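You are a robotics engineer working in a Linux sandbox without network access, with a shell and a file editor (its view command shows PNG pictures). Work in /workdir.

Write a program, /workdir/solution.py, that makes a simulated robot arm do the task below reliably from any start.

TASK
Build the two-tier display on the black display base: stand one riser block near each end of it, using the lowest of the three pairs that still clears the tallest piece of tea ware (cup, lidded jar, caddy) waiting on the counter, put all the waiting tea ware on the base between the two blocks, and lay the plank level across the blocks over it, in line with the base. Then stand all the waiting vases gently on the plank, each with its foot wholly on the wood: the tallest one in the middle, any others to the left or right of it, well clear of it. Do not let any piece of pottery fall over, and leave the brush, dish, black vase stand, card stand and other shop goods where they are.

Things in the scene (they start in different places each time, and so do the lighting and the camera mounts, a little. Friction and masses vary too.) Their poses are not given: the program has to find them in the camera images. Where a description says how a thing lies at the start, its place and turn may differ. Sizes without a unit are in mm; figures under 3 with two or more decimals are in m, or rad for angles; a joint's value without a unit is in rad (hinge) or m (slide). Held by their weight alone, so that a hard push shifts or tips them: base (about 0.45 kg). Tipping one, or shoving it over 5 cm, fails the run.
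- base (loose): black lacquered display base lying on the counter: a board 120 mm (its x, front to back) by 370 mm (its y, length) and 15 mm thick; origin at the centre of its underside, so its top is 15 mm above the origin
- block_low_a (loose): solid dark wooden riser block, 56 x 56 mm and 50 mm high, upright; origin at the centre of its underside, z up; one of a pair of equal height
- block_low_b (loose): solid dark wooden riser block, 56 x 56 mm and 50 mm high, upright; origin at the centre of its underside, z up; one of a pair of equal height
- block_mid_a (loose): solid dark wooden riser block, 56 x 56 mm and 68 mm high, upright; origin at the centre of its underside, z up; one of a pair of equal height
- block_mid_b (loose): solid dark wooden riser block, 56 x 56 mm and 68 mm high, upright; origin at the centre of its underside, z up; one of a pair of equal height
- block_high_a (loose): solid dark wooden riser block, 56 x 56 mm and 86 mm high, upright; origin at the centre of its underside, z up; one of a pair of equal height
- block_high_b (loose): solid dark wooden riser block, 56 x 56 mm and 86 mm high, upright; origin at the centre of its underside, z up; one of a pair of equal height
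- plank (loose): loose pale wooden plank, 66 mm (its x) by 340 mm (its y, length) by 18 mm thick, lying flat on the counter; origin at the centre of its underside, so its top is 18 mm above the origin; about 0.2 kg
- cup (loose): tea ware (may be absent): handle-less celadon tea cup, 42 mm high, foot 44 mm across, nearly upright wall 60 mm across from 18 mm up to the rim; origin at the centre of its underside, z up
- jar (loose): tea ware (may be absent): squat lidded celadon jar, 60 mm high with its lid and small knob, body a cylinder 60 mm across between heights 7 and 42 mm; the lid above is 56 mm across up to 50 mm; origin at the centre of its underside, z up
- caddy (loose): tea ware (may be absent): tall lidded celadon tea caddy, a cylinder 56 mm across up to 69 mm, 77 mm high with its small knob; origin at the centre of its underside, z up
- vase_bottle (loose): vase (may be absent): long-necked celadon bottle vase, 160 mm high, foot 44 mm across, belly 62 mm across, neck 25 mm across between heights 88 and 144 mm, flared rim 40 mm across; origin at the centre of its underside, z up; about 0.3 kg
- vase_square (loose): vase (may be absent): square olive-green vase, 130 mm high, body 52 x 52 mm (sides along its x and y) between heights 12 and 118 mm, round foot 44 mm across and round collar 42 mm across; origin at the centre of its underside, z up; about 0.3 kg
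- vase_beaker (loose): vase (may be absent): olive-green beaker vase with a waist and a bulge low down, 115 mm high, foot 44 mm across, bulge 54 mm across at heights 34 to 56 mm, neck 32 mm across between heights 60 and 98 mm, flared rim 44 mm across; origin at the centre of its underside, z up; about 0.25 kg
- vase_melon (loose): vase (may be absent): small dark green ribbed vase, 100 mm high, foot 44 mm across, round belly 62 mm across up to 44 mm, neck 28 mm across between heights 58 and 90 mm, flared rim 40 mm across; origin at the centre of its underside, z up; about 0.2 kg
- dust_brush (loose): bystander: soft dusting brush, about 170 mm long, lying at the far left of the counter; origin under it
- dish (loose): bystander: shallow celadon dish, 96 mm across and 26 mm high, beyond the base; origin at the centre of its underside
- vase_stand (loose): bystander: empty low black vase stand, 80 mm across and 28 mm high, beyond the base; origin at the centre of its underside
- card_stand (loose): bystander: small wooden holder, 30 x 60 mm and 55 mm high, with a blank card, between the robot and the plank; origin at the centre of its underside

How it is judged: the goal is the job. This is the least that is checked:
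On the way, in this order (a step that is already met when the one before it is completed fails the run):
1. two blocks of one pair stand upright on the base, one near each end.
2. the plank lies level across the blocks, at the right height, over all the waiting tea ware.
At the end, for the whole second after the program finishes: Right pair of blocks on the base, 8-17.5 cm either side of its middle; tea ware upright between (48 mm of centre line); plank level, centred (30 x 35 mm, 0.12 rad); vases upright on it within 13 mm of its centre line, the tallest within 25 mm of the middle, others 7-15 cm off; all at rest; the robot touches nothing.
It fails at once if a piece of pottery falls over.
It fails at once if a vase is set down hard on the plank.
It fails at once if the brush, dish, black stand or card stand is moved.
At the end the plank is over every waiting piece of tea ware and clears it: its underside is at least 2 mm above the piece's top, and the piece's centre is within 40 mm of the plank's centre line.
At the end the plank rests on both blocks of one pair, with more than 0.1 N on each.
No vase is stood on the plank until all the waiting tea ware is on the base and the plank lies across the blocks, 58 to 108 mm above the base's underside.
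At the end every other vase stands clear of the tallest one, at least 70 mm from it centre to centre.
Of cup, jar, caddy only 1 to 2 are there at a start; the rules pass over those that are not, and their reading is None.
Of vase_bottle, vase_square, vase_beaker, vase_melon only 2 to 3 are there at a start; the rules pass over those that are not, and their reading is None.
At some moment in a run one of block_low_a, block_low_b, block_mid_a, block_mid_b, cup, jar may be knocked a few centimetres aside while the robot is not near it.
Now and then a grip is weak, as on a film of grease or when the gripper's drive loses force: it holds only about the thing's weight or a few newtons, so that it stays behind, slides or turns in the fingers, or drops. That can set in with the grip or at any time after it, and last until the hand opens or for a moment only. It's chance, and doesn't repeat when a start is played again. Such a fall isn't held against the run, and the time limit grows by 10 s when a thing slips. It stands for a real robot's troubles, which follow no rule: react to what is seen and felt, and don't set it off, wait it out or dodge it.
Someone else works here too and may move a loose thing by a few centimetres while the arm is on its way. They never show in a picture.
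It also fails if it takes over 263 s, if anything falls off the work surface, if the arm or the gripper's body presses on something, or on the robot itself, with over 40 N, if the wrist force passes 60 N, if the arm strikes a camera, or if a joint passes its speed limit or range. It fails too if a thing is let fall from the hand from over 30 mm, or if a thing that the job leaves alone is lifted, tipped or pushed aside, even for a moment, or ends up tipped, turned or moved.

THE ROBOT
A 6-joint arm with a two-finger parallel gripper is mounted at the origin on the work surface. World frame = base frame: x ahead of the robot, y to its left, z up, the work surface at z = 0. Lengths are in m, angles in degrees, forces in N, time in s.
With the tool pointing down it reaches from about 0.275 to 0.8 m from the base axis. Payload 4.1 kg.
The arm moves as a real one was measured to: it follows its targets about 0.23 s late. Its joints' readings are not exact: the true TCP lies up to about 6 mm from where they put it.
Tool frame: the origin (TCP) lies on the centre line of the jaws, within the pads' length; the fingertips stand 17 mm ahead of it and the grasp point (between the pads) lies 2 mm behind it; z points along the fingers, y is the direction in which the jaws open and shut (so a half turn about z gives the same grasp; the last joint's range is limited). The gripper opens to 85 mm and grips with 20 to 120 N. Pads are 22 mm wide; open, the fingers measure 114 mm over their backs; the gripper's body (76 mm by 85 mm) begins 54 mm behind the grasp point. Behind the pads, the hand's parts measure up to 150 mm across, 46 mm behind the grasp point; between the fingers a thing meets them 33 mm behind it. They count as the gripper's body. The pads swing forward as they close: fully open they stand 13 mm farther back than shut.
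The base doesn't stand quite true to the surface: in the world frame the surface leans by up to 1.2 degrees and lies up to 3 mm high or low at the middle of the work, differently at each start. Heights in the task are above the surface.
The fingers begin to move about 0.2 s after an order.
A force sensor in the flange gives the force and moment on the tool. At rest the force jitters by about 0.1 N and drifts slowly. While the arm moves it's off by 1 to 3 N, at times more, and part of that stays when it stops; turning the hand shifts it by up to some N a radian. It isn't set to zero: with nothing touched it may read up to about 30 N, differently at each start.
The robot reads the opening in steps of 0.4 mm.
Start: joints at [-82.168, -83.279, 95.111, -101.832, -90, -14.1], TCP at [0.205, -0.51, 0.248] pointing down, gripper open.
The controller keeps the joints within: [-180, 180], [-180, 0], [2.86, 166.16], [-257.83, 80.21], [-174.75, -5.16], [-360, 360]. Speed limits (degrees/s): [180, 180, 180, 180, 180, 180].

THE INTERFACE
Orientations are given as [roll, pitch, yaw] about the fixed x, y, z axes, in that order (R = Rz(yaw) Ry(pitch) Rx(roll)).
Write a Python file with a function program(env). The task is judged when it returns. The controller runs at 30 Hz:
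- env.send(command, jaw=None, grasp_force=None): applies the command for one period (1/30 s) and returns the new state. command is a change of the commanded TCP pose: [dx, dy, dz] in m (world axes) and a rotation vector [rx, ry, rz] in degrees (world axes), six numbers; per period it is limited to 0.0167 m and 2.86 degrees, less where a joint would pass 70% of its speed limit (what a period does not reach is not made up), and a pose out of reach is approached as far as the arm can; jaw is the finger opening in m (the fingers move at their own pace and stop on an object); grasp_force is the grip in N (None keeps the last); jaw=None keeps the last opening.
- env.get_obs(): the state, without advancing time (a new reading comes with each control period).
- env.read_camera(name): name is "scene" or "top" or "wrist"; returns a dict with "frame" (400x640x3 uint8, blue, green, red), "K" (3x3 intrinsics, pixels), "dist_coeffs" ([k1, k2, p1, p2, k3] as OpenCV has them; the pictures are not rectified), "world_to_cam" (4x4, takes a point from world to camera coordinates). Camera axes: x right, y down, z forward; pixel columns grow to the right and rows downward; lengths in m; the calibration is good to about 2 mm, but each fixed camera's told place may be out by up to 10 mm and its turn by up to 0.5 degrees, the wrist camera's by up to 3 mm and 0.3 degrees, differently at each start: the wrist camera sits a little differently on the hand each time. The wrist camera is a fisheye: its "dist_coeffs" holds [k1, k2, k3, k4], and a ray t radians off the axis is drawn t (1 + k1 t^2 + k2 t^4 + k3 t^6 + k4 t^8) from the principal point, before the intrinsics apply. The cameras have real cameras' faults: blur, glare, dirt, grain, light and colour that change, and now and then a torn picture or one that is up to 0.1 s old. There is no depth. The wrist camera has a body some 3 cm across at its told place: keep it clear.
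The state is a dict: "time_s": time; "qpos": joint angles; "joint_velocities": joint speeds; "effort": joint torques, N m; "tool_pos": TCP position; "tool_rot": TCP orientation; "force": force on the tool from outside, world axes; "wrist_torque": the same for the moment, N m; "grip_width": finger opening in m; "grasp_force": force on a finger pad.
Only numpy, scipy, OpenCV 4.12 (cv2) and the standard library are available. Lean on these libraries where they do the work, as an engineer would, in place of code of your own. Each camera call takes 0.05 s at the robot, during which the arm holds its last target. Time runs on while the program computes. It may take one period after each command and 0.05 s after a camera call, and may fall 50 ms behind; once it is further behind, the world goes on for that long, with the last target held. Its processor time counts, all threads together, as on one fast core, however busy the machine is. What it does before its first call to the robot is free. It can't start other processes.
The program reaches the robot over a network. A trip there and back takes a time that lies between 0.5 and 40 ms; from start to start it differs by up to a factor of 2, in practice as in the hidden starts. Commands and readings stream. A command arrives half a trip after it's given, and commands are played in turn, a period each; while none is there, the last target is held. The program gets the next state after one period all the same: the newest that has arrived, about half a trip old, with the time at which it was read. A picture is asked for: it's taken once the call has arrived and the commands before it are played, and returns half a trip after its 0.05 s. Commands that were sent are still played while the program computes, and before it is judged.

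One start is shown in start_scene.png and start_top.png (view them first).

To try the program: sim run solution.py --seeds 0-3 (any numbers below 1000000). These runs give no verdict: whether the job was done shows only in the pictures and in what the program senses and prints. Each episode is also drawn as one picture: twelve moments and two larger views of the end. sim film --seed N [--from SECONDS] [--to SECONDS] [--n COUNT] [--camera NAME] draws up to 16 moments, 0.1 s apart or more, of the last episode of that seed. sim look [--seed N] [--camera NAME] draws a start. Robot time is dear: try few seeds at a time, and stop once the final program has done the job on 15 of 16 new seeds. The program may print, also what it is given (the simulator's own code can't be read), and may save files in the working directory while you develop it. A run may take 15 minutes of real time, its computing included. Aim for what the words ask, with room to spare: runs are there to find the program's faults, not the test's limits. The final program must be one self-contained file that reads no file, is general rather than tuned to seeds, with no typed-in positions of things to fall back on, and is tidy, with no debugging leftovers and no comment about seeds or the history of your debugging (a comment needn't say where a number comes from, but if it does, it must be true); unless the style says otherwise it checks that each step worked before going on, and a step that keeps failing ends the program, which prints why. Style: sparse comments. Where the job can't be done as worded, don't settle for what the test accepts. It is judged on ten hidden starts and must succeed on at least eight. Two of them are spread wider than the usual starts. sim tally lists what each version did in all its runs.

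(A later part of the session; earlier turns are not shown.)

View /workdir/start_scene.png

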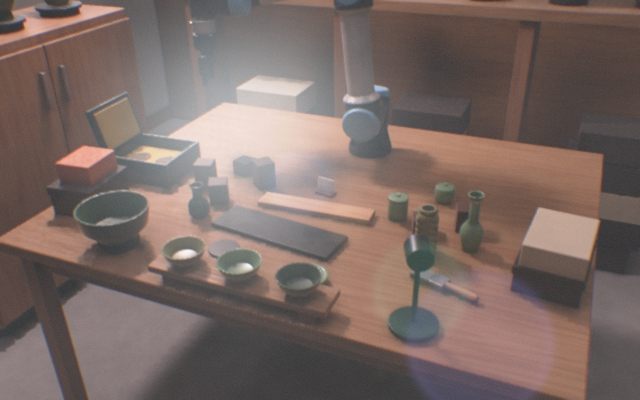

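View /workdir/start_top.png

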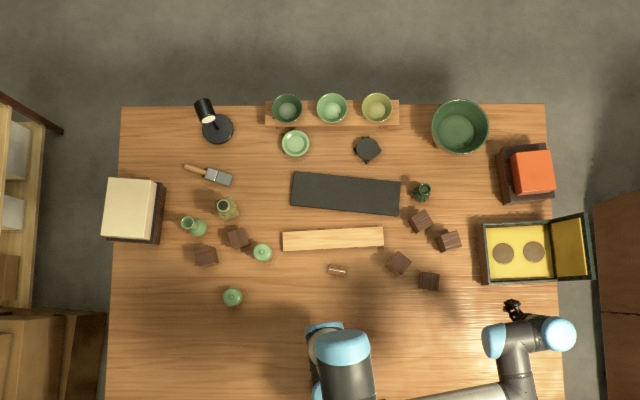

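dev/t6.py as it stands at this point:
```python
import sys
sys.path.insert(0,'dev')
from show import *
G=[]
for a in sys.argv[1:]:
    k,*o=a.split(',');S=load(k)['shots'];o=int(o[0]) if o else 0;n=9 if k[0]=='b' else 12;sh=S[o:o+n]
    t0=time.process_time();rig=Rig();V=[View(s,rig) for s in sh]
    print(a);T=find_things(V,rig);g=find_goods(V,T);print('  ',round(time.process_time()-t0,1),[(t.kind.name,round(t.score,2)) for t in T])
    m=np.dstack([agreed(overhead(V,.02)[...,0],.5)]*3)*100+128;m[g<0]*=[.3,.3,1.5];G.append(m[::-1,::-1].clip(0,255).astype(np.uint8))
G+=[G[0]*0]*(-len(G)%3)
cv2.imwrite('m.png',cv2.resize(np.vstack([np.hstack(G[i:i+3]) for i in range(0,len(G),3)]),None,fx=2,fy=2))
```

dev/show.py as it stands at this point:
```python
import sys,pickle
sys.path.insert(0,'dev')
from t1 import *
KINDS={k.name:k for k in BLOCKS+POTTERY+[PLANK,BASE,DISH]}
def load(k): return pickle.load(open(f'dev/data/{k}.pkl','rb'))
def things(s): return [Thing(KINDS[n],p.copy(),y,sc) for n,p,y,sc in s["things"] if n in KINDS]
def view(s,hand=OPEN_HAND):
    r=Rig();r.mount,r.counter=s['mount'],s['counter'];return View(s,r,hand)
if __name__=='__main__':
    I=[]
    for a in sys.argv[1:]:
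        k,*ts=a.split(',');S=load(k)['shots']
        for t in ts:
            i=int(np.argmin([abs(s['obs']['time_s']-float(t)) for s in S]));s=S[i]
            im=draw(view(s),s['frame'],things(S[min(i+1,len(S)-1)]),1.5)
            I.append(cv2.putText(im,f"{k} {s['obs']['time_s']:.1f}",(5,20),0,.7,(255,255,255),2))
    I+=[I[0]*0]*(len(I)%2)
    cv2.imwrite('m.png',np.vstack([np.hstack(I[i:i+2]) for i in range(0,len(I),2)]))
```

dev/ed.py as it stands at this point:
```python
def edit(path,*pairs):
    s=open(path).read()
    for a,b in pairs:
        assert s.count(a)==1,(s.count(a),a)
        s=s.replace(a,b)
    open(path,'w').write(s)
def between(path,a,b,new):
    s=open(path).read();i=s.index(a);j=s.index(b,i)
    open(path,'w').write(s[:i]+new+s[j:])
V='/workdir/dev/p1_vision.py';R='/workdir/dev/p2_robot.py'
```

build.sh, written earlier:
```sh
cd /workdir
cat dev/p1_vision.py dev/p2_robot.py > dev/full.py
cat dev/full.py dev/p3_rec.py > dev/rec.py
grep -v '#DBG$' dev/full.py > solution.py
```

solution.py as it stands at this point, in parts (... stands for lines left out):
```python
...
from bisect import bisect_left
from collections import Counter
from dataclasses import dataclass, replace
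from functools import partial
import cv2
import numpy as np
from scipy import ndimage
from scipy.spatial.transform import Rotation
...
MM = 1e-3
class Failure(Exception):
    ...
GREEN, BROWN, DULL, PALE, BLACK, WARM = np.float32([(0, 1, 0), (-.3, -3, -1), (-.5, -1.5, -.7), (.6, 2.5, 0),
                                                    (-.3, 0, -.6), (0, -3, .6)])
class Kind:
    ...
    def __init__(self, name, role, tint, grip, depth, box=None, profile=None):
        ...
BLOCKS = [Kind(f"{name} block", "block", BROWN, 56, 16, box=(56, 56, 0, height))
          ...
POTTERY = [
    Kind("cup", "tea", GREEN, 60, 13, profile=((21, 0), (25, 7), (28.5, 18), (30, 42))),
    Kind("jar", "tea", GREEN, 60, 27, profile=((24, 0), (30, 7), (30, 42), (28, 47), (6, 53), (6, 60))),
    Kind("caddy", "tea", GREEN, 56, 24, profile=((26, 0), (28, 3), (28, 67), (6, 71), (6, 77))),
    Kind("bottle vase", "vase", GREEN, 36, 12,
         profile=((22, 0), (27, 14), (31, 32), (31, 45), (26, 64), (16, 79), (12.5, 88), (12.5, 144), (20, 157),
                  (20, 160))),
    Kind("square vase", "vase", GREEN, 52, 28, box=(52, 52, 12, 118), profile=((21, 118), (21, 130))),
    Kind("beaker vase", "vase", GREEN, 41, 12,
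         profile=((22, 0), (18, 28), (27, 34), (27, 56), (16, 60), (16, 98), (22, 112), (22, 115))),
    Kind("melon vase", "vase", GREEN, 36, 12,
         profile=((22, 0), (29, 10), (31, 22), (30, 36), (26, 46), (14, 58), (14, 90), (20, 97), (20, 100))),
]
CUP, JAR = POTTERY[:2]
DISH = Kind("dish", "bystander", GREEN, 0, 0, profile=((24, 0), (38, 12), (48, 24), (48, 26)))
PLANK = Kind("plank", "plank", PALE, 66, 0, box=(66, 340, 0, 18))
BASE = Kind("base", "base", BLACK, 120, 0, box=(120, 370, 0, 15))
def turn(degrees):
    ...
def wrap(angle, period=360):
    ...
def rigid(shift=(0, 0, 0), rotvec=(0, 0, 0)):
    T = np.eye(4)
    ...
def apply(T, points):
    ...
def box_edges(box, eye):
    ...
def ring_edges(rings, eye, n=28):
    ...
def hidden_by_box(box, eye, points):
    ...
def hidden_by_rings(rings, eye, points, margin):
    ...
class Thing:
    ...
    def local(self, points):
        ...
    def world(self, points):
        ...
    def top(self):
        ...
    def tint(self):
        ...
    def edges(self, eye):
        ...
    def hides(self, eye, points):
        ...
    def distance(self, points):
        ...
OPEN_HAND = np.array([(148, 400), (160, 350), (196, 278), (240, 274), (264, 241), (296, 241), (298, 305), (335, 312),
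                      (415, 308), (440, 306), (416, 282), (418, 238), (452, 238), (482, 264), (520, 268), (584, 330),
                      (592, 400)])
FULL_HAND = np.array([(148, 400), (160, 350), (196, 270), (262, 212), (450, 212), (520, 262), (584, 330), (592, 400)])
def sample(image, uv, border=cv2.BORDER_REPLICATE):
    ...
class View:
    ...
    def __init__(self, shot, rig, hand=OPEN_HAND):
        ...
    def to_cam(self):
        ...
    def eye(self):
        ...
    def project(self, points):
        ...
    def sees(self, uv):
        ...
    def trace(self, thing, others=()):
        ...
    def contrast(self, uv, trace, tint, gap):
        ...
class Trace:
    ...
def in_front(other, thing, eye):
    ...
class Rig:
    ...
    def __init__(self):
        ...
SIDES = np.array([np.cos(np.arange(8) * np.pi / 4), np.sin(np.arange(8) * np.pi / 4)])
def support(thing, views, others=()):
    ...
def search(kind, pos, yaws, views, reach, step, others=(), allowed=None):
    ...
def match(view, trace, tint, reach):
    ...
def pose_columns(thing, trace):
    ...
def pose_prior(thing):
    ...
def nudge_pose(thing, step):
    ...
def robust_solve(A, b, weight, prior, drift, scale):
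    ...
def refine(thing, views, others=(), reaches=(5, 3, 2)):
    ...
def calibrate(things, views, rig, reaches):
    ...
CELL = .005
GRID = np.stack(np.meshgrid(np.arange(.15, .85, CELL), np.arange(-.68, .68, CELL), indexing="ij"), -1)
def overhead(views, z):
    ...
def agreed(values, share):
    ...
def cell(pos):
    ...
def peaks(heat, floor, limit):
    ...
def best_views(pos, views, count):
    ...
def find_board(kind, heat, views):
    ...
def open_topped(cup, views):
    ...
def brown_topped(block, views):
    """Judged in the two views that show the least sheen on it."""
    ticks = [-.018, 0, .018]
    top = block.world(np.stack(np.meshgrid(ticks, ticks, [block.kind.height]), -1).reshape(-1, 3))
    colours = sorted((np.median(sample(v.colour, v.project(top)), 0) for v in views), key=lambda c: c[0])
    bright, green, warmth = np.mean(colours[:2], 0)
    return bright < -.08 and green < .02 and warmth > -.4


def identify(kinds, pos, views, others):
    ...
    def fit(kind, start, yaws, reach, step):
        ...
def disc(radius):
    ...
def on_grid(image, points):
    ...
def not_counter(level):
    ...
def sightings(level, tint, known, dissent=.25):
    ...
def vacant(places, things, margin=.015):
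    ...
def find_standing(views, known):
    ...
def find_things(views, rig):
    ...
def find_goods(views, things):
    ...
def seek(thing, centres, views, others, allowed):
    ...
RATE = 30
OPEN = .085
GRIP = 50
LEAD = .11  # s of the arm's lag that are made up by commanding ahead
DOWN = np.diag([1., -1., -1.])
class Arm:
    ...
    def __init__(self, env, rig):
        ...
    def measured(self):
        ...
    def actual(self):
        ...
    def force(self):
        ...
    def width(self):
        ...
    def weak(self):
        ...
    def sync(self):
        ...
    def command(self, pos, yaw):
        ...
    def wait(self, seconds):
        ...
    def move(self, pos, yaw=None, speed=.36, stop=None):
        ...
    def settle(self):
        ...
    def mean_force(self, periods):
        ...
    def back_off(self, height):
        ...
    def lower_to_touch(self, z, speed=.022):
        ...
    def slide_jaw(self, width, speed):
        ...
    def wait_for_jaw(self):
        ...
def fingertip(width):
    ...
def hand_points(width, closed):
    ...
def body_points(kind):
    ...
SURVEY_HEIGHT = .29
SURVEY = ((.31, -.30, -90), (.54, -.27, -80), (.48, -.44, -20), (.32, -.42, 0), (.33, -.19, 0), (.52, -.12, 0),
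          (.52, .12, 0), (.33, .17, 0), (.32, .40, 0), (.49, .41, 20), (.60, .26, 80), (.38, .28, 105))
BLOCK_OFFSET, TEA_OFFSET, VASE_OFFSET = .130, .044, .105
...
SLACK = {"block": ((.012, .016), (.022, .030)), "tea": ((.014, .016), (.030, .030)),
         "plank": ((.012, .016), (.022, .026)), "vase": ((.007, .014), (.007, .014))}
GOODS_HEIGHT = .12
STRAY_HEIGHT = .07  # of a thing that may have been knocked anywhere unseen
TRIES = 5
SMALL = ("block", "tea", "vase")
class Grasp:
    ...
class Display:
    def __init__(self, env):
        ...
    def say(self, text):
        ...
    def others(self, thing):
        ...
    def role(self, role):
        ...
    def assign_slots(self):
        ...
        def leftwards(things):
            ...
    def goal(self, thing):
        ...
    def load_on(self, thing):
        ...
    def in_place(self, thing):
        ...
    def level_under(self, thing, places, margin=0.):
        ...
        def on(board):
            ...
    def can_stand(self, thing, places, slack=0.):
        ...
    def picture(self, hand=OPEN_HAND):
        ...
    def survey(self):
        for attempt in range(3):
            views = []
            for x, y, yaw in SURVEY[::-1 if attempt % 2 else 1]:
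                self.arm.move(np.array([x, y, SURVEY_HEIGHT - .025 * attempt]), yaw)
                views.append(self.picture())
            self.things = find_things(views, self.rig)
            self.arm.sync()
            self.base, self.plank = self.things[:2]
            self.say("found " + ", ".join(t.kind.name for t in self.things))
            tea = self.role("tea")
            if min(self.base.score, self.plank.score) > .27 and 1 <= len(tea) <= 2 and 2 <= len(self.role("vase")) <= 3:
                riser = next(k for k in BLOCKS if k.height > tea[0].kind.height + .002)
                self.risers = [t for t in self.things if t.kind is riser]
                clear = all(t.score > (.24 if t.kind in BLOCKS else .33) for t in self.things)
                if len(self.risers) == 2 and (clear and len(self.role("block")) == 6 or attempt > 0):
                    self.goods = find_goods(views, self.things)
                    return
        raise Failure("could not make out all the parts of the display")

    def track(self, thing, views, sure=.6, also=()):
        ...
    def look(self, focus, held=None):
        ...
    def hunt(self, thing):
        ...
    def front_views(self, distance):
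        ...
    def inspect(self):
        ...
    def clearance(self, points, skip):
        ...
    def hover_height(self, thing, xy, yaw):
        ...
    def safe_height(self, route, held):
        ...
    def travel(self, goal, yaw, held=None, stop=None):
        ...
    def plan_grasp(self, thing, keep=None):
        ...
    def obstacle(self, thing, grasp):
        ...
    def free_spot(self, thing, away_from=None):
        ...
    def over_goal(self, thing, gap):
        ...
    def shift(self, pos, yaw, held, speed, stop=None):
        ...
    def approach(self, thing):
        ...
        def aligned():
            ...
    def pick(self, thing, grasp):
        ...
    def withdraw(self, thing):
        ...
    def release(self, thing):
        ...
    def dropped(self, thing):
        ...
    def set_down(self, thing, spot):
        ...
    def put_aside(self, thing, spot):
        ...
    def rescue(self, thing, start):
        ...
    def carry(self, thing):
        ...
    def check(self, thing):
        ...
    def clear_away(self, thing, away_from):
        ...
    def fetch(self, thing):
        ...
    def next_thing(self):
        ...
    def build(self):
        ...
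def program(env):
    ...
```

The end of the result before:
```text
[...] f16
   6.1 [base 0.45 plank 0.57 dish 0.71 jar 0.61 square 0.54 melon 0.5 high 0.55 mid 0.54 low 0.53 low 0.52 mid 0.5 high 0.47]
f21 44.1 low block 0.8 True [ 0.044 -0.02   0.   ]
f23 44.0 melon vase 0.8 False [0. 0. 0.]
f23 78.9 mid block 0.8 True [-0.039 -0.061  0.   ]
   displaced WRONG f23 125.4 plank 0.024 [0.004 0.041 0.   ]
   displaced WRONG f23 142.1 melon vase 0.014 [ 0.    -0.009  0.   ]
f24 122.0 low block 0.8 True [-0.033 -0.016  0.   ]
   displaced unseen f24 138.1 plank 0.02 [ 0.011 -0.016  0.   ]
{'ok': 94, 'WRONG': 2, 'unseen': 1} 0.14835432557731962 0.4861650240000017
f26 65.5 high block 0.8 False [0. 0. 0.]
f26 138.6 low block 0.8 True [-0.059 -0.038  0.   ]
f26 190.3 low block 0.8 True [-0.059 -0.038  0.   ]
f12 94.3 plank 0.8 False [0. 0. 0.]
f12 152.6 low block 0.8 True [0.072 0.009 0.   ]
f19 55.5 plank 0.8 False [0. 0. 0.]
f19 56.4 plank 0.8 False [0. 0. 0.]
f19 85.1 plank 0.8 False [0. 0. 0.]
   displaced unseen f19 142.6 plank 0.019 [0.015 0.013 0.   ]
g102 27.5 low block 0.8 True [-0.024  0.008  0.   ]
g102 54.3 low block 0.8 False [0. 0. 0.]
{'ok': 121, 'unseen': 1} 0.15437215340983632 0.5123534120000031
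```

```bash
cd /workdir && python3 dev/t6.py e18 | cut -c1-1800; grep -A22 "^seed 18" dev/log_e.txt | cut -c1-200 | grep -E "block|seed|peaks"; cat > dev/t16.py <<'E'
import sys,io,contextlib
sys.path.insert(0,'dev')
from show import *
S=load('e18')['shots'];rig=Rig();V=[View(s,rig) for s in S[:12]]
with contextlib.redirect_stdout(io.StringIO()): T=find_things(V,rig)
for t in T: print(t.kind.name,t.pos.round(3))
N=[t for t in T if t.kind not in BLOCKS];level=overhead(V,.03)
for tint,d in ((BROWN,.25),(DULL,.4)): print(np.array(sightings(level,tint,N,d))[:,:2].round(3).tolist())
E
python3 dev/t16.py; python3 dev/show.py e18,4,6,10,13
```

```text
e18
      fits cup 0.51,-0.24 0.61 | bottle 0.61,-0.28 0.51 | dish 0.81,0.11 0.64 | caddy 0.53,0.24 0.51 | melon  0.47,0.41 0.41 | square 0.65,0.30 0.47
      fits jar 0.48,-0.69 0.28 | caddy 0.53,0.24 0.61 | caddy 0.53,0.24 0.61 | bottle 0.61,-0.28 0.61 | cup 0.51,-0.24 0.66 | square 0.65,0.30 0.49 | melon  0.47,0.41 0.58 | bottle 0.61,-0.28 0.62 | cup 0.51,-0.24 0.67 | square 0.65,0.30 0.49
      fits low bl 0.47,-0.39 0.49 | mid bl 0.47,-0.40 0.31 | high b 0.48,-0.40 0.28 | low bl 0.30,0.24 0.31 | mid bl 0.30,0.24 0.47 | high b 0.30,0.24 0.28 | low bl 0.39,-0.20 0.27 | mid bl 0.39,-0.20 0.48 | high b 0.39,-0.20 0.26 | low bl 0.55,0.37 0.20 | mid bl 0.55,0.37 0.27 | high b 0.55,0.37 0.41 | high b 0.79,-0.11 0.16 | low bl 0.42,0.24 0.24 | mid bl 0.42,0.24 0.31 | high b 0.42,0.24 0.51 | low bl 0.42,0.24 0.24 | mid bl 0.42,0.24 0.31 | high b 0.42,0.24 0.51 | low bl 0.49,0.62 0.16 | mid bl 0.49,0.62 0.14 | low bl 0.62,-0.11 0.10 | low bl 0.63,0.20 0.10 | mid bl 0.63,0.19 0.13 | high b 0.63,0.20 0.14 | low bl 0.42,-0.07 0.22 | mid bl 0.42,-0.07 0.17 | low bl 0.67,-0.09 0.12 | mid bl 0.68,0.20 0.11 | low bl 0.67,0.37 0.20 | mid bl 0.67,0.37 0.21 | high b 0.67,0.37 0.15 | low bl 0.29,0.24 0.23 | mid bl 0.30,0.24 0.36 | high b 0.30,0.24 0.20 | high b 0.62,-0.11 0.09 | low bl 0.63,0.20 0.10 | mid bl 0.63,0.19 0.13 | high b 0.63,0.20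 0.14
   7.2 [('base', 0.43), ('plank', 0.52), ('dish', 0.62), ('cup', 0.63), ('caddy', 0.52), ('bottle vase', 0.57), ('square vase', 0.48), ('melon vase', 0.41), ('high block', 0.51), ('low block', 0.49), ('mid block', 0.48), ('mid block', 0.37), ('high block', 0.4), ('low block', 0.23)]
seed 18: ran (171.53 s, 8.84 s of it while the program computed)
  peaks (forces smoothed over 0.04 s; joint_speed as a share of its limit): {'wrist_N': 16.9, 'joint_speed': 0.51}; upsets: ['block_mid_a knocked at 7.5 s', 'block_low_a was moved 35 mm at 59.8 s']
      17.6 s  found base, plank, dish, cup, caddy, bottle vase, square vase, melon vase, high block, low block, mid block, mid block, low block, high block
           high block [0.425 0.237 0.   ] 21.8 0.41
           low block [ 0.471 -0.395  0.   ] 78.1 0.39
           mid block [0.298 0.244 0.   ] 20.3 0.29
           mid block [ 0.392 -0.197  0.   ] 35.9 0.38
           low block [ 0.311 -0.288  0.   ] 3.3 0.35
           high block [0.552 0.369 0.   ] 55.2 0.32
seed 18 drawn, picture: /workdir/pics/film_34_18.png
seed 19 drawn, picture: /workdir/pics/film_34_19.png
seed 20 drawn, picture: /workdir/pics/film_34_20.png
base [0.659 0.045 0.   ]
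plank [0.477 0.006 0.   ]
dish [0.806 0.109 0.   ]
cup [ 0.506 -0.245  0.   ]
caddy [0.527 0.24  0.   ]
bottle vase [ 0.61  -0.283  0.   ]
square vase [0.656 0.298 0.   ]
melon vase [0.475 0.412 0.   ]
high block [0.425 0.237 0.   ]
low block [ 0.471 -0.395  0.   ]
mid block [ 0.392 -0.197  0.   ]
mid block [0.298 0.244 0.   ]
high block [0.552 0.369 0.   ]
low block [ 0.418 -0.071  0.   ]
[[0.475, -0.395], [0.31, -0.295], [0.325, 0.255], [0.785, -0.11], [0.395, -0.19], [0.545, 0.37], [0.435, 0.22], [0.485, 0.6], [0.62, -0.1], [0.39, -0.065], [0.62, 0.19], [0.665, -0.1], [0.69, 0.18], [0.66, 0.395]]
[[0.475, -0.39], [0.31, -0.3], [0.3, 0.245], [0.405, -0.19], [0.65, 0.37], [0.485, 0.6], [0.54, 0.37], [0.78, -0.12], [0.43, 0.245], [0.435, 0.21], [0.4, -0.075], [0.615, -0.115], [0.625, 0.205], [0.695, 0.185]]
```

```bash
cd /workdir && cat >> dev/t16.py <<'E'
bulky = cv2.morphologyEx(not_counter(level), cv2.MORPH_OPEN, disc(.065))
for p in ([.31,-.295,0],[.31,-.3,0],[.31,-.29,0],[.315,-.295,0]):
    p=np.array(p);vs=best_views(p,V,5);print(p,bulky[cell(p)],len(vs),[(t.kind.name,t.pos.round(3),round(t.score,2)) for t in identify(BLOCKS,p,V,N)])
t=refine(Thing(BLOCKS[0],np.array([.311,-.288,0]),3.3),vs,N);print(t.score)
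ticks = [-.018, 0, .018];top = t.world(np.stack(np.meshgrid(ticks, ticks, [t.kind.height]), -1).reshape(-1, 3))
print(np.array([np.median(sample(v.colour, v.project(top)), 0) for v in vs]).round(2))
E
python3 dev/t16.py | tail -11
```

```text
[[0.475, -0.39], [0.31, -0.3], [0.3, 0.245], [0.405, -0.19], [0.65, 0.37], [0.485, 0.6], [0.54, 0.37], [0.78, -0.12], [0.43, 0.245], [0.435, 0.21], [0.4, -0.075], [0.615, -0.115], [0.625, 0.205], [0.695, 0.185]]
[ 0.31  -0.295  0.   ] 0 5 [('low block', array([ 0.311, -0.288,  0.   ]), 0.45)]
[ 0.31 -0.3   0.  ] 0 5 [('low block', array([ 0.311, -0.288,  0.   ]), 0.45)]
[ 0.31 -0.29  0.  ] 0 5 [('low block', array([ 0.311, -0.288,  0.   ]), 0.45)]
[ 0.315 -0.295  0.   ] 0 5 [('low block', array([ 0.311, -0.288,  0.   ]), 0.45)]
0.4470335615397708
[[-0.05 -0.32 -0.27]
 [ 0.14 -0.16 -0.22]
 [ 0.06 -0.2  -0.2 ]
 [ 0.15 -0.23 -0.21]
 [-0.24 -0.33 -0.02]]
```

```bash
cd /workdir/dev && python3 - <<'E'
from ed import *
edit(V,('''    bright, green, warmth = np.mean(colours[:2], 0)
    return bright < -.08 and green < .02 and warmth > -.4
''','''    _, green, warmth = np.mean(colours[:2], 0)
    return green < .01 and warmth > -.45
'''))
E
cd ..; sh dev/build.sh
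cat > dev/t17.py <<'E'
import sys,io,contextlib
sys.path.insert(0,'dev')
from show import *
import full
out=[]
for a in sys.argv[1:]:
    k,*o=a.split(',');S=load(k)['shots'];o=int(o[0]) if o else 0;rig=Rig();V=[View(s,rig) for s in S[o:o+12]]
    fits=[];oi=full.identify
    def idf(kinds,*a):
        r=oi(kinds,*a)
        if kinds is BLOCKS: fits.extend(r)
        return r
    full.identify=idf;t0=time.process_time()
    with contextlib.redirect_stdout(io.StringIO()): T=find_things(V,rig)
    full.identify=oi
    B=[t for t in T if t.kind in BLOCKS]
    false=max([f.score for f in fits if vacant(f.pos,T,.022)],default=0)
    print(f"{a}:{len(B)} {min(b.score for b in B):.2f}/{false:.2f} {time.process_time()-t0:.1f}s",end=' | ')
print()
E
python3 dev/t17.py g102 g102,12 g102,24 f26 f22 f23 &
python3 dev/t17.py f12 f19 d9 d15 c11 c5 &
python3 dev/t17.py e18 e20 d14 d13 d17 f16 &
python3 dev/t17.py f21 f24 f25 c7 c8 c10 d7 e12 e19; wait
```

```text
g102:6 0.21/0.12 10.5s | g102,12:6 0.22/0.13 8.0s | g102,24:6 0.23/0.15 6.9s | f26:6 0.31/0.12 7.0s | f22:6 0.33/0.18 6.7s | f23:6 0.35/0.30 6.1s | 
e18:6 0.37/0.27 7.8s | e20:6 0.45/0.23 8.7s | d14:6 0.36/0.23 6.6s | d13:6 0.55/0.19 6.6s | d17:6 0.42/0.23 7.5s | f16:6 0.47/0.14 7.0s | 
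f12:6 0.31/0.23 5.8s | f19:6 0.47/0.18 7.2s | d9:6 0.45/0.19 7.2s | d15:6 0.48/0.22 6.8s | c11:6 0.44/0.19 6.5s | c5:6 0.43/0.20 7.9s | 
f21:6 0.55/0.25 8.2s | f24:6 0.51/0.28 6.7s | f25:6 0.53/0.18 6.5s | c7:6 0.45/0.18 8.8s | c8:6 0.53/0.21 7.0s | c10:6 0.43/0.20 5.6s | d7:6 0.45/0.18 6.9s | e12:6 0.31/0.23 5.9s | e19:6 0.47/0.18 7.2s |
```

```bash
cd /workdir/dev && python3 - <<'E'
from ed import *
edit(R,('''                clear = all(t.score > (.24 if t.kind in BLOCKS else .33) for t in self.things)
                if len(self.risers) == 2 and (clear and len(self.role("block")) == 6 or attempt > 0):''',
'''                scores = [t.score for t in self.role("block")]
                clear = (len(scores) == 6 and min(scores) > max(.2, .62 * np.median(scores))
                         and all(t.score > .33 for t in self.things if t.kind not in BLOCKS))
                if len(self.risers) == 2 and (clear or attempt > 0):'''))
E
cd ..; sh dev/build.sh; awk 'length>120{print FILENAME": "NR}' solution.py; sim run solution.py --seeds 102,104-106 | tee dev/final2.txt | cut -c1-260
```

```text
seed 102: ran (161.63 s, 17.45 s of it while the program computed)
  peaks (forces smoothed over 0.04 s; joint_speed as a share of its limit): {'wrist_N': 21.63, 'joint_speed': 0.51}; upsets: ['block_mid_a knocked at 10.1 s', 'block_low_a was moved 26 mm at 28.0 s']
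  printed:
      17.6 s  found base, plank, dish, caddy, bottle vase, square vase, mid block, low block, mid block, high block, low block, high block
      42.2 s  found base, plank, dish, caddy, bottle vase, square vase, low block, mid block, high block, mid block, high block, low block
      42.2 s  fetching the high block
      66.4 s  fetching the high block
      82.8 s  fetching the caddy
     103.1 s  fetching the plank
     112.5 s  the grip on the plank is weak
     121.3 s  the high block is 15 mm from where it was expected
     121.3 s  fetching the bottle vase
     137.6 s  fetching the square vase
     159.5 s  the display is complete
seed 104: ran (207.67 s, 10.05 s of it while the program computed)
  peaks (forces smoothed over 0.04 s; joint_speed as a share of its limit): {'wrist_N': 14.0, 'joint_speed': 0.5}; upsets: ['block_low_a knocked at 55.3 s']
  printed:
      17.6 s  found base, plank, dish, cup, bottle vase, beaker vase, melon vase, low block, high block, low block, high block, mid block, mid block
      17.6 s  fetching the low block
      33.7 s  the grip on the low block is weak
      39.3 s  fetching the low block
      54.1 s  fetching the low block
      62.3 s  the grip on the low block is weak
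      66.2 s  fetching the low block
      81.1 s  fetching the cup
      88.6 s  the grip on the cup is weak
      93.8 s  fetching the cup
     112.0 s  the low block is 51 mm from where it was expected
     112.0 s  fetching the low block
     132.8 s  fetching the plank
     152.2 s  fetching the bottle vase
     167.0 s  fetching the melon vase
     184.3 s  fetching the beaker vase
     206.3 s  the display is complete
seed 105: ran (152.49 s, 7.94 s of it while the program computed)
  peaks (forces smoothed over 0.04 s; joint_speed as a share of its limit): {'wrist_N': 17.69, 'joint_speed': 0.51}; upsets: ['block_low_a was moved 29 mm at 25.8 s', 'block_mid_a knocked at 27.3 s']
  printed:
      17.6 s  found base, plank, cup, dish, caddy, bottle vase, square vase, high block, mid block, high block, low block, low block, mid block
      17.6 s  fetching the high block
      39.5 s  fetching the high block
      57.9 s  the low block is 27 mm from where it was expected
      57.9 s  fetching the cup
      61.1 s  the mid block is 47 mm from where it was expected
      76.0 s  fetching the caddy
      96.3 s  fetching the plank
     116.0 s  fetching the bottle vase
     130.9 s  fetching the square vase
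     151.1 s  the display is complete
seed 106: ran (154.71 s, 7.49 s of it while the program computed)
  peaks (forces smoothed over 0.04 s; joint_speed as a share of its limit): {'wrist_N': 16.83, 'joint_speed': 0.51}; upsets: ['block_low_b knocked at 42.2 s']
  printed:
      17.6 s  found base, plank, dish, cup, bottle vase, square vase, melon vase, high block, high block, mid block, mid block, low block, low block
      17.6 s  fetching the low block
      42.1 s  fetching the low block
      44.9 s  the low block is 71 mm from where it was expected
      61.9 s  fetching the cup
      81.1 s  fetching the plank
     101.3 s  fetching the bottle vase
     116.6 s  fetching the square vase
     132.3 s  fetching the melon vase
     153.3 s  the display is complete
seed 102 drawn, picture: /workdir/pics/film_51_102.png
seed 104 drawn, picture: /workdir/pics/film_51_104.png
seed 105 drawn, picture: /workdir/pics/film_51_105.png
seed 106 drawn, picture: /workdir/pics/film_51_106.png
4 run
```

```bash
cd /workdir && cat > dev/ends.py <<'E'
import sys,glob,cv2,numpy as np,os
I=[]
for s in sys.argv[1:]:
    f=max(glob.glob(f'pics/film_*_{s}.png'),key=os.path.getmtime);m=cv2.imread(f)
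    a=cv2.resize(m[450+60:450+190,900+60:900+240],None,fx=450/130,fy=450/130,interpolation=cv2.INTER_CUBIC)[:450]
    I.append(cv2.putText(np.hstack([a,m[675:1125]]),s,(5,440),0,1,(0,255,255),2))
cv2.imwrite('m.png',np.vstack(I))
E
python3 dev/ends.py 102 104 105 106
```

View /workdir/m.png

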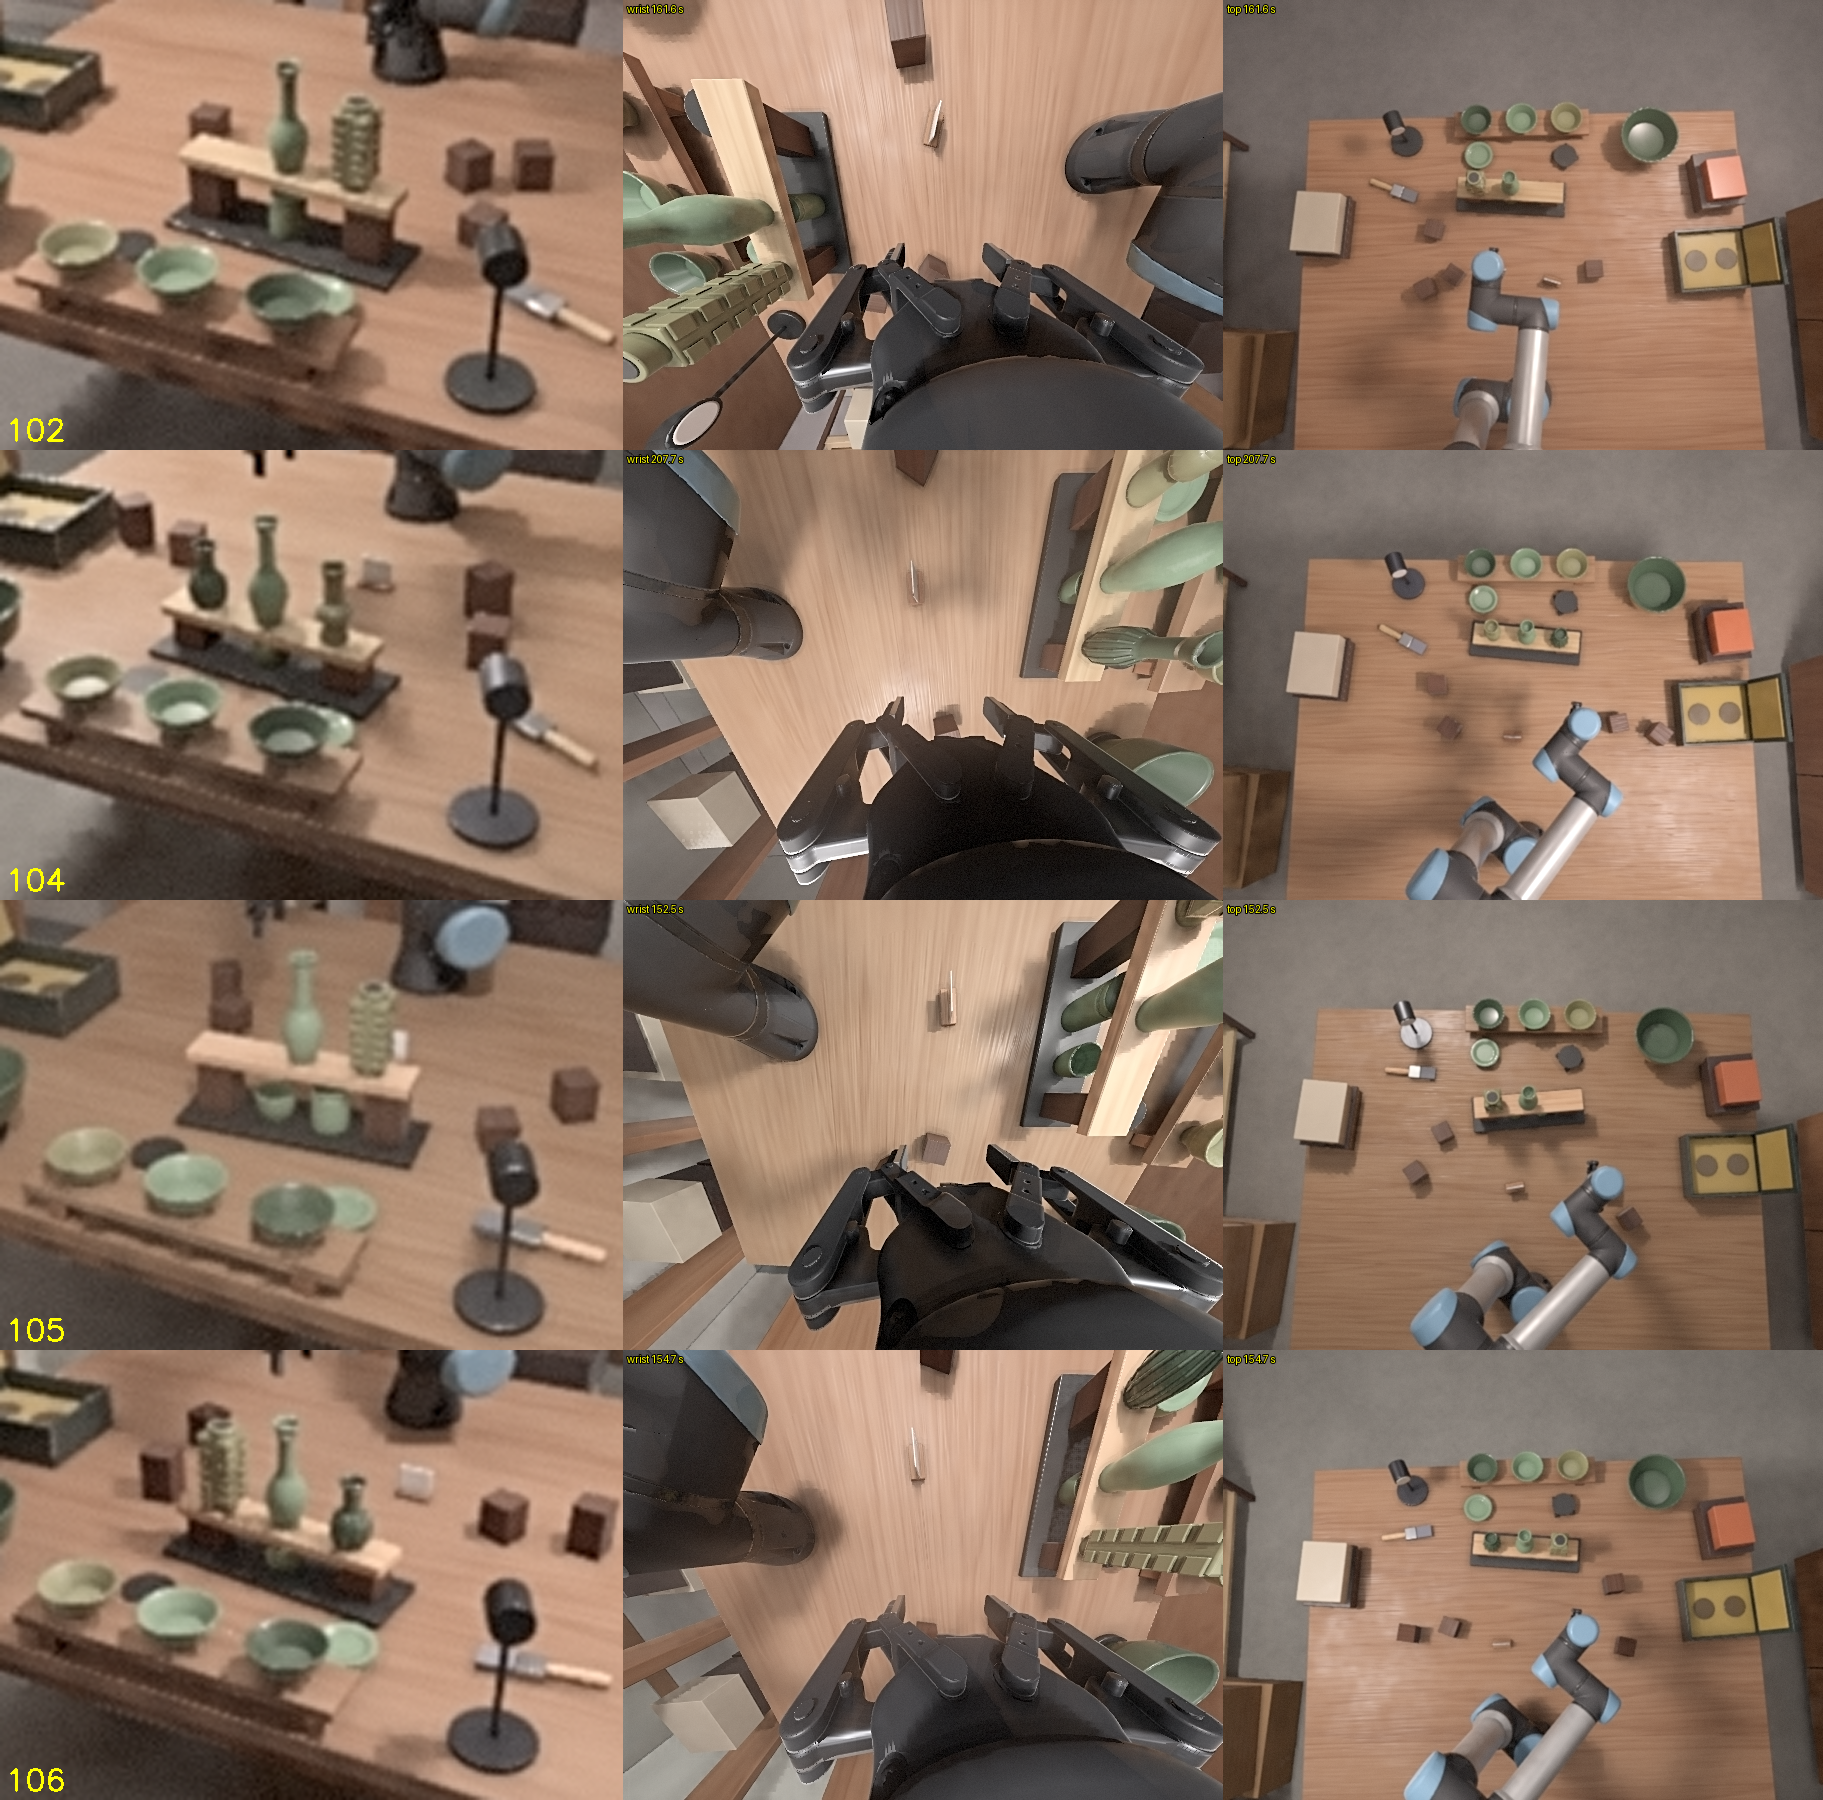

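```bash
cd /workdir && sim run solution.py --seeds 107-110 | tee dev/final3.txt | cut -c1-260; python3 dev/ends.py 107 108 109 110
```

View /workdir/m.png

```text
seed 107: ran (184.26 s, 9.46 s of it while the program computed)
  peaks (forces smoothed over 0.04 s; joint_speed as a share of its limit): {'wrist_N': 13.73, 'joint_speed': 0.52}; upsets: ['block_low_b knocked at 48.0 s']
  printed:
      17.6 s  found base, plank, dish, cup, bottle vase, square vase, melon vase, mid block, low block, low block, high block, mid block, high block
      17.6 s  fetching the low block
      32.6 s  the grip on the low block is weak
      35.6 s  the low block was not felt to touch down
      37.8 s  fetching the low block
      51.4 s  fetching the low block
      54.1 s  the low block is 42 mm from where it was expected
      56.7 s  moving the bottle vase out of the way of the low block
      69.6 s  fetching the low block
      85.0 s  fetching the cup
     104.0 s  fetching the plank
     123.4 s  fetching the bottle vase
     139.9 s  fetching the square vase
     146.7 s  the grip on the square vase is weak
     149.7 s  fetching the square vase
     163.5 s  fetching the melon vase
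     182.9 s  the display is complete
seed 108: ran (163.81 s, 7.67 s of it while the program computed)
  peaks (forces smoothed over 0.04 s; joint_speed as a share of its limit): {'wrist_N': 36.02, 'joint_speed': 0.52}; upsets: ['block_low_a was moved 27 mm at 26.8 s', 'block_mid_a knocked at 50.5 s']
  printed:
      17.6 s  found base, plank, caddy, bottle vase, jar, square vase, mid block, high block, low block, low block, high block, mid block
      17.6 s  fetching the high block
      40.9 s  fetching the high block
      58.3 s  fetching the jar
      74.8 s  fetching the caddy
      95.0 s  fetching the plank
     103.1 s  the grip on the plank is weak
     107.2 s  fetching the plank
     125.9 s  fetching the bottle vase
     141.3 s  fetching the square vase
     143.2 s  the low block is 27 mm from where it was expected
     162.5 s  the display is complete
seed 109: ran (185.43 s, 8.18 s of it while the program computed)
  peaks (forces smoothed over 0.04 s; joint_speed as a share of its limit): {'wrist_N': 19.98, 'joint_speed': 0.51}
  printed:
      17.6 s  found base, plank, dish, cup, caddy, beaker vase, square vase, melon vase, mid block, low block, low block, high block, mid block, high block
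      17.6 s  fetching the high block
      41.9 s  fetching the high block
      48.9 s  the grip on the high block is weak
      52.7 s  fetching the high block
      57.0 s  the grip on the high block is weak
      59.9 s  fetching the high block
      72.9 s  fetching the cup
      88.8 s  fetching the caddy
     110.1 s  fetching the plank
     130.1 s  fetching the square vase
     146.8 s  fetching the beaker vase
     162.5 s  fetching the melon vase
     184.1 s  the display is complete
seed 110: ran (165.67 s, 7.97 s of it while the program computed)
  peaks (forces smoothed over 0.04 s; joint_speed as a share of its limit): {'wrist_N': 13.78, 'joint_speed': 0.51}; upsets: ['block_mid_a knocked at 45.7 s']
  printed:
      17.6 s  found base, plank, dish, caddy, bottle vase, square vase, melon vase, low block, low block, high block, high block, mid block, mid block
      17.6 s  fetching the high block
      33.3 s  the grip on the high block is weak
      38.9 s  fetching the high block
      51.9 s  fetching the high block
      67.9 s  fetching the caddy
      70.8 s  the mid block is 52 mm from where it was expected
      89.6 s  fetching the plank
     110.0 s  fetching the bottle vase
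     127.5 s  fetching the square vase
     143.9 s  fetching the melon vase
     164.3 s  the display is complete
seed 107 drawn, picture: /workdir/pics/film_55_107.png
seed 108 drawn, picture: /workdir/pics/film_55_108.png
seed 109 drawn, picture: /workdir/pics/film_55_109.png
seed 110 drawn, picture: /workdir/pics/film_55_110.png
4 run
```

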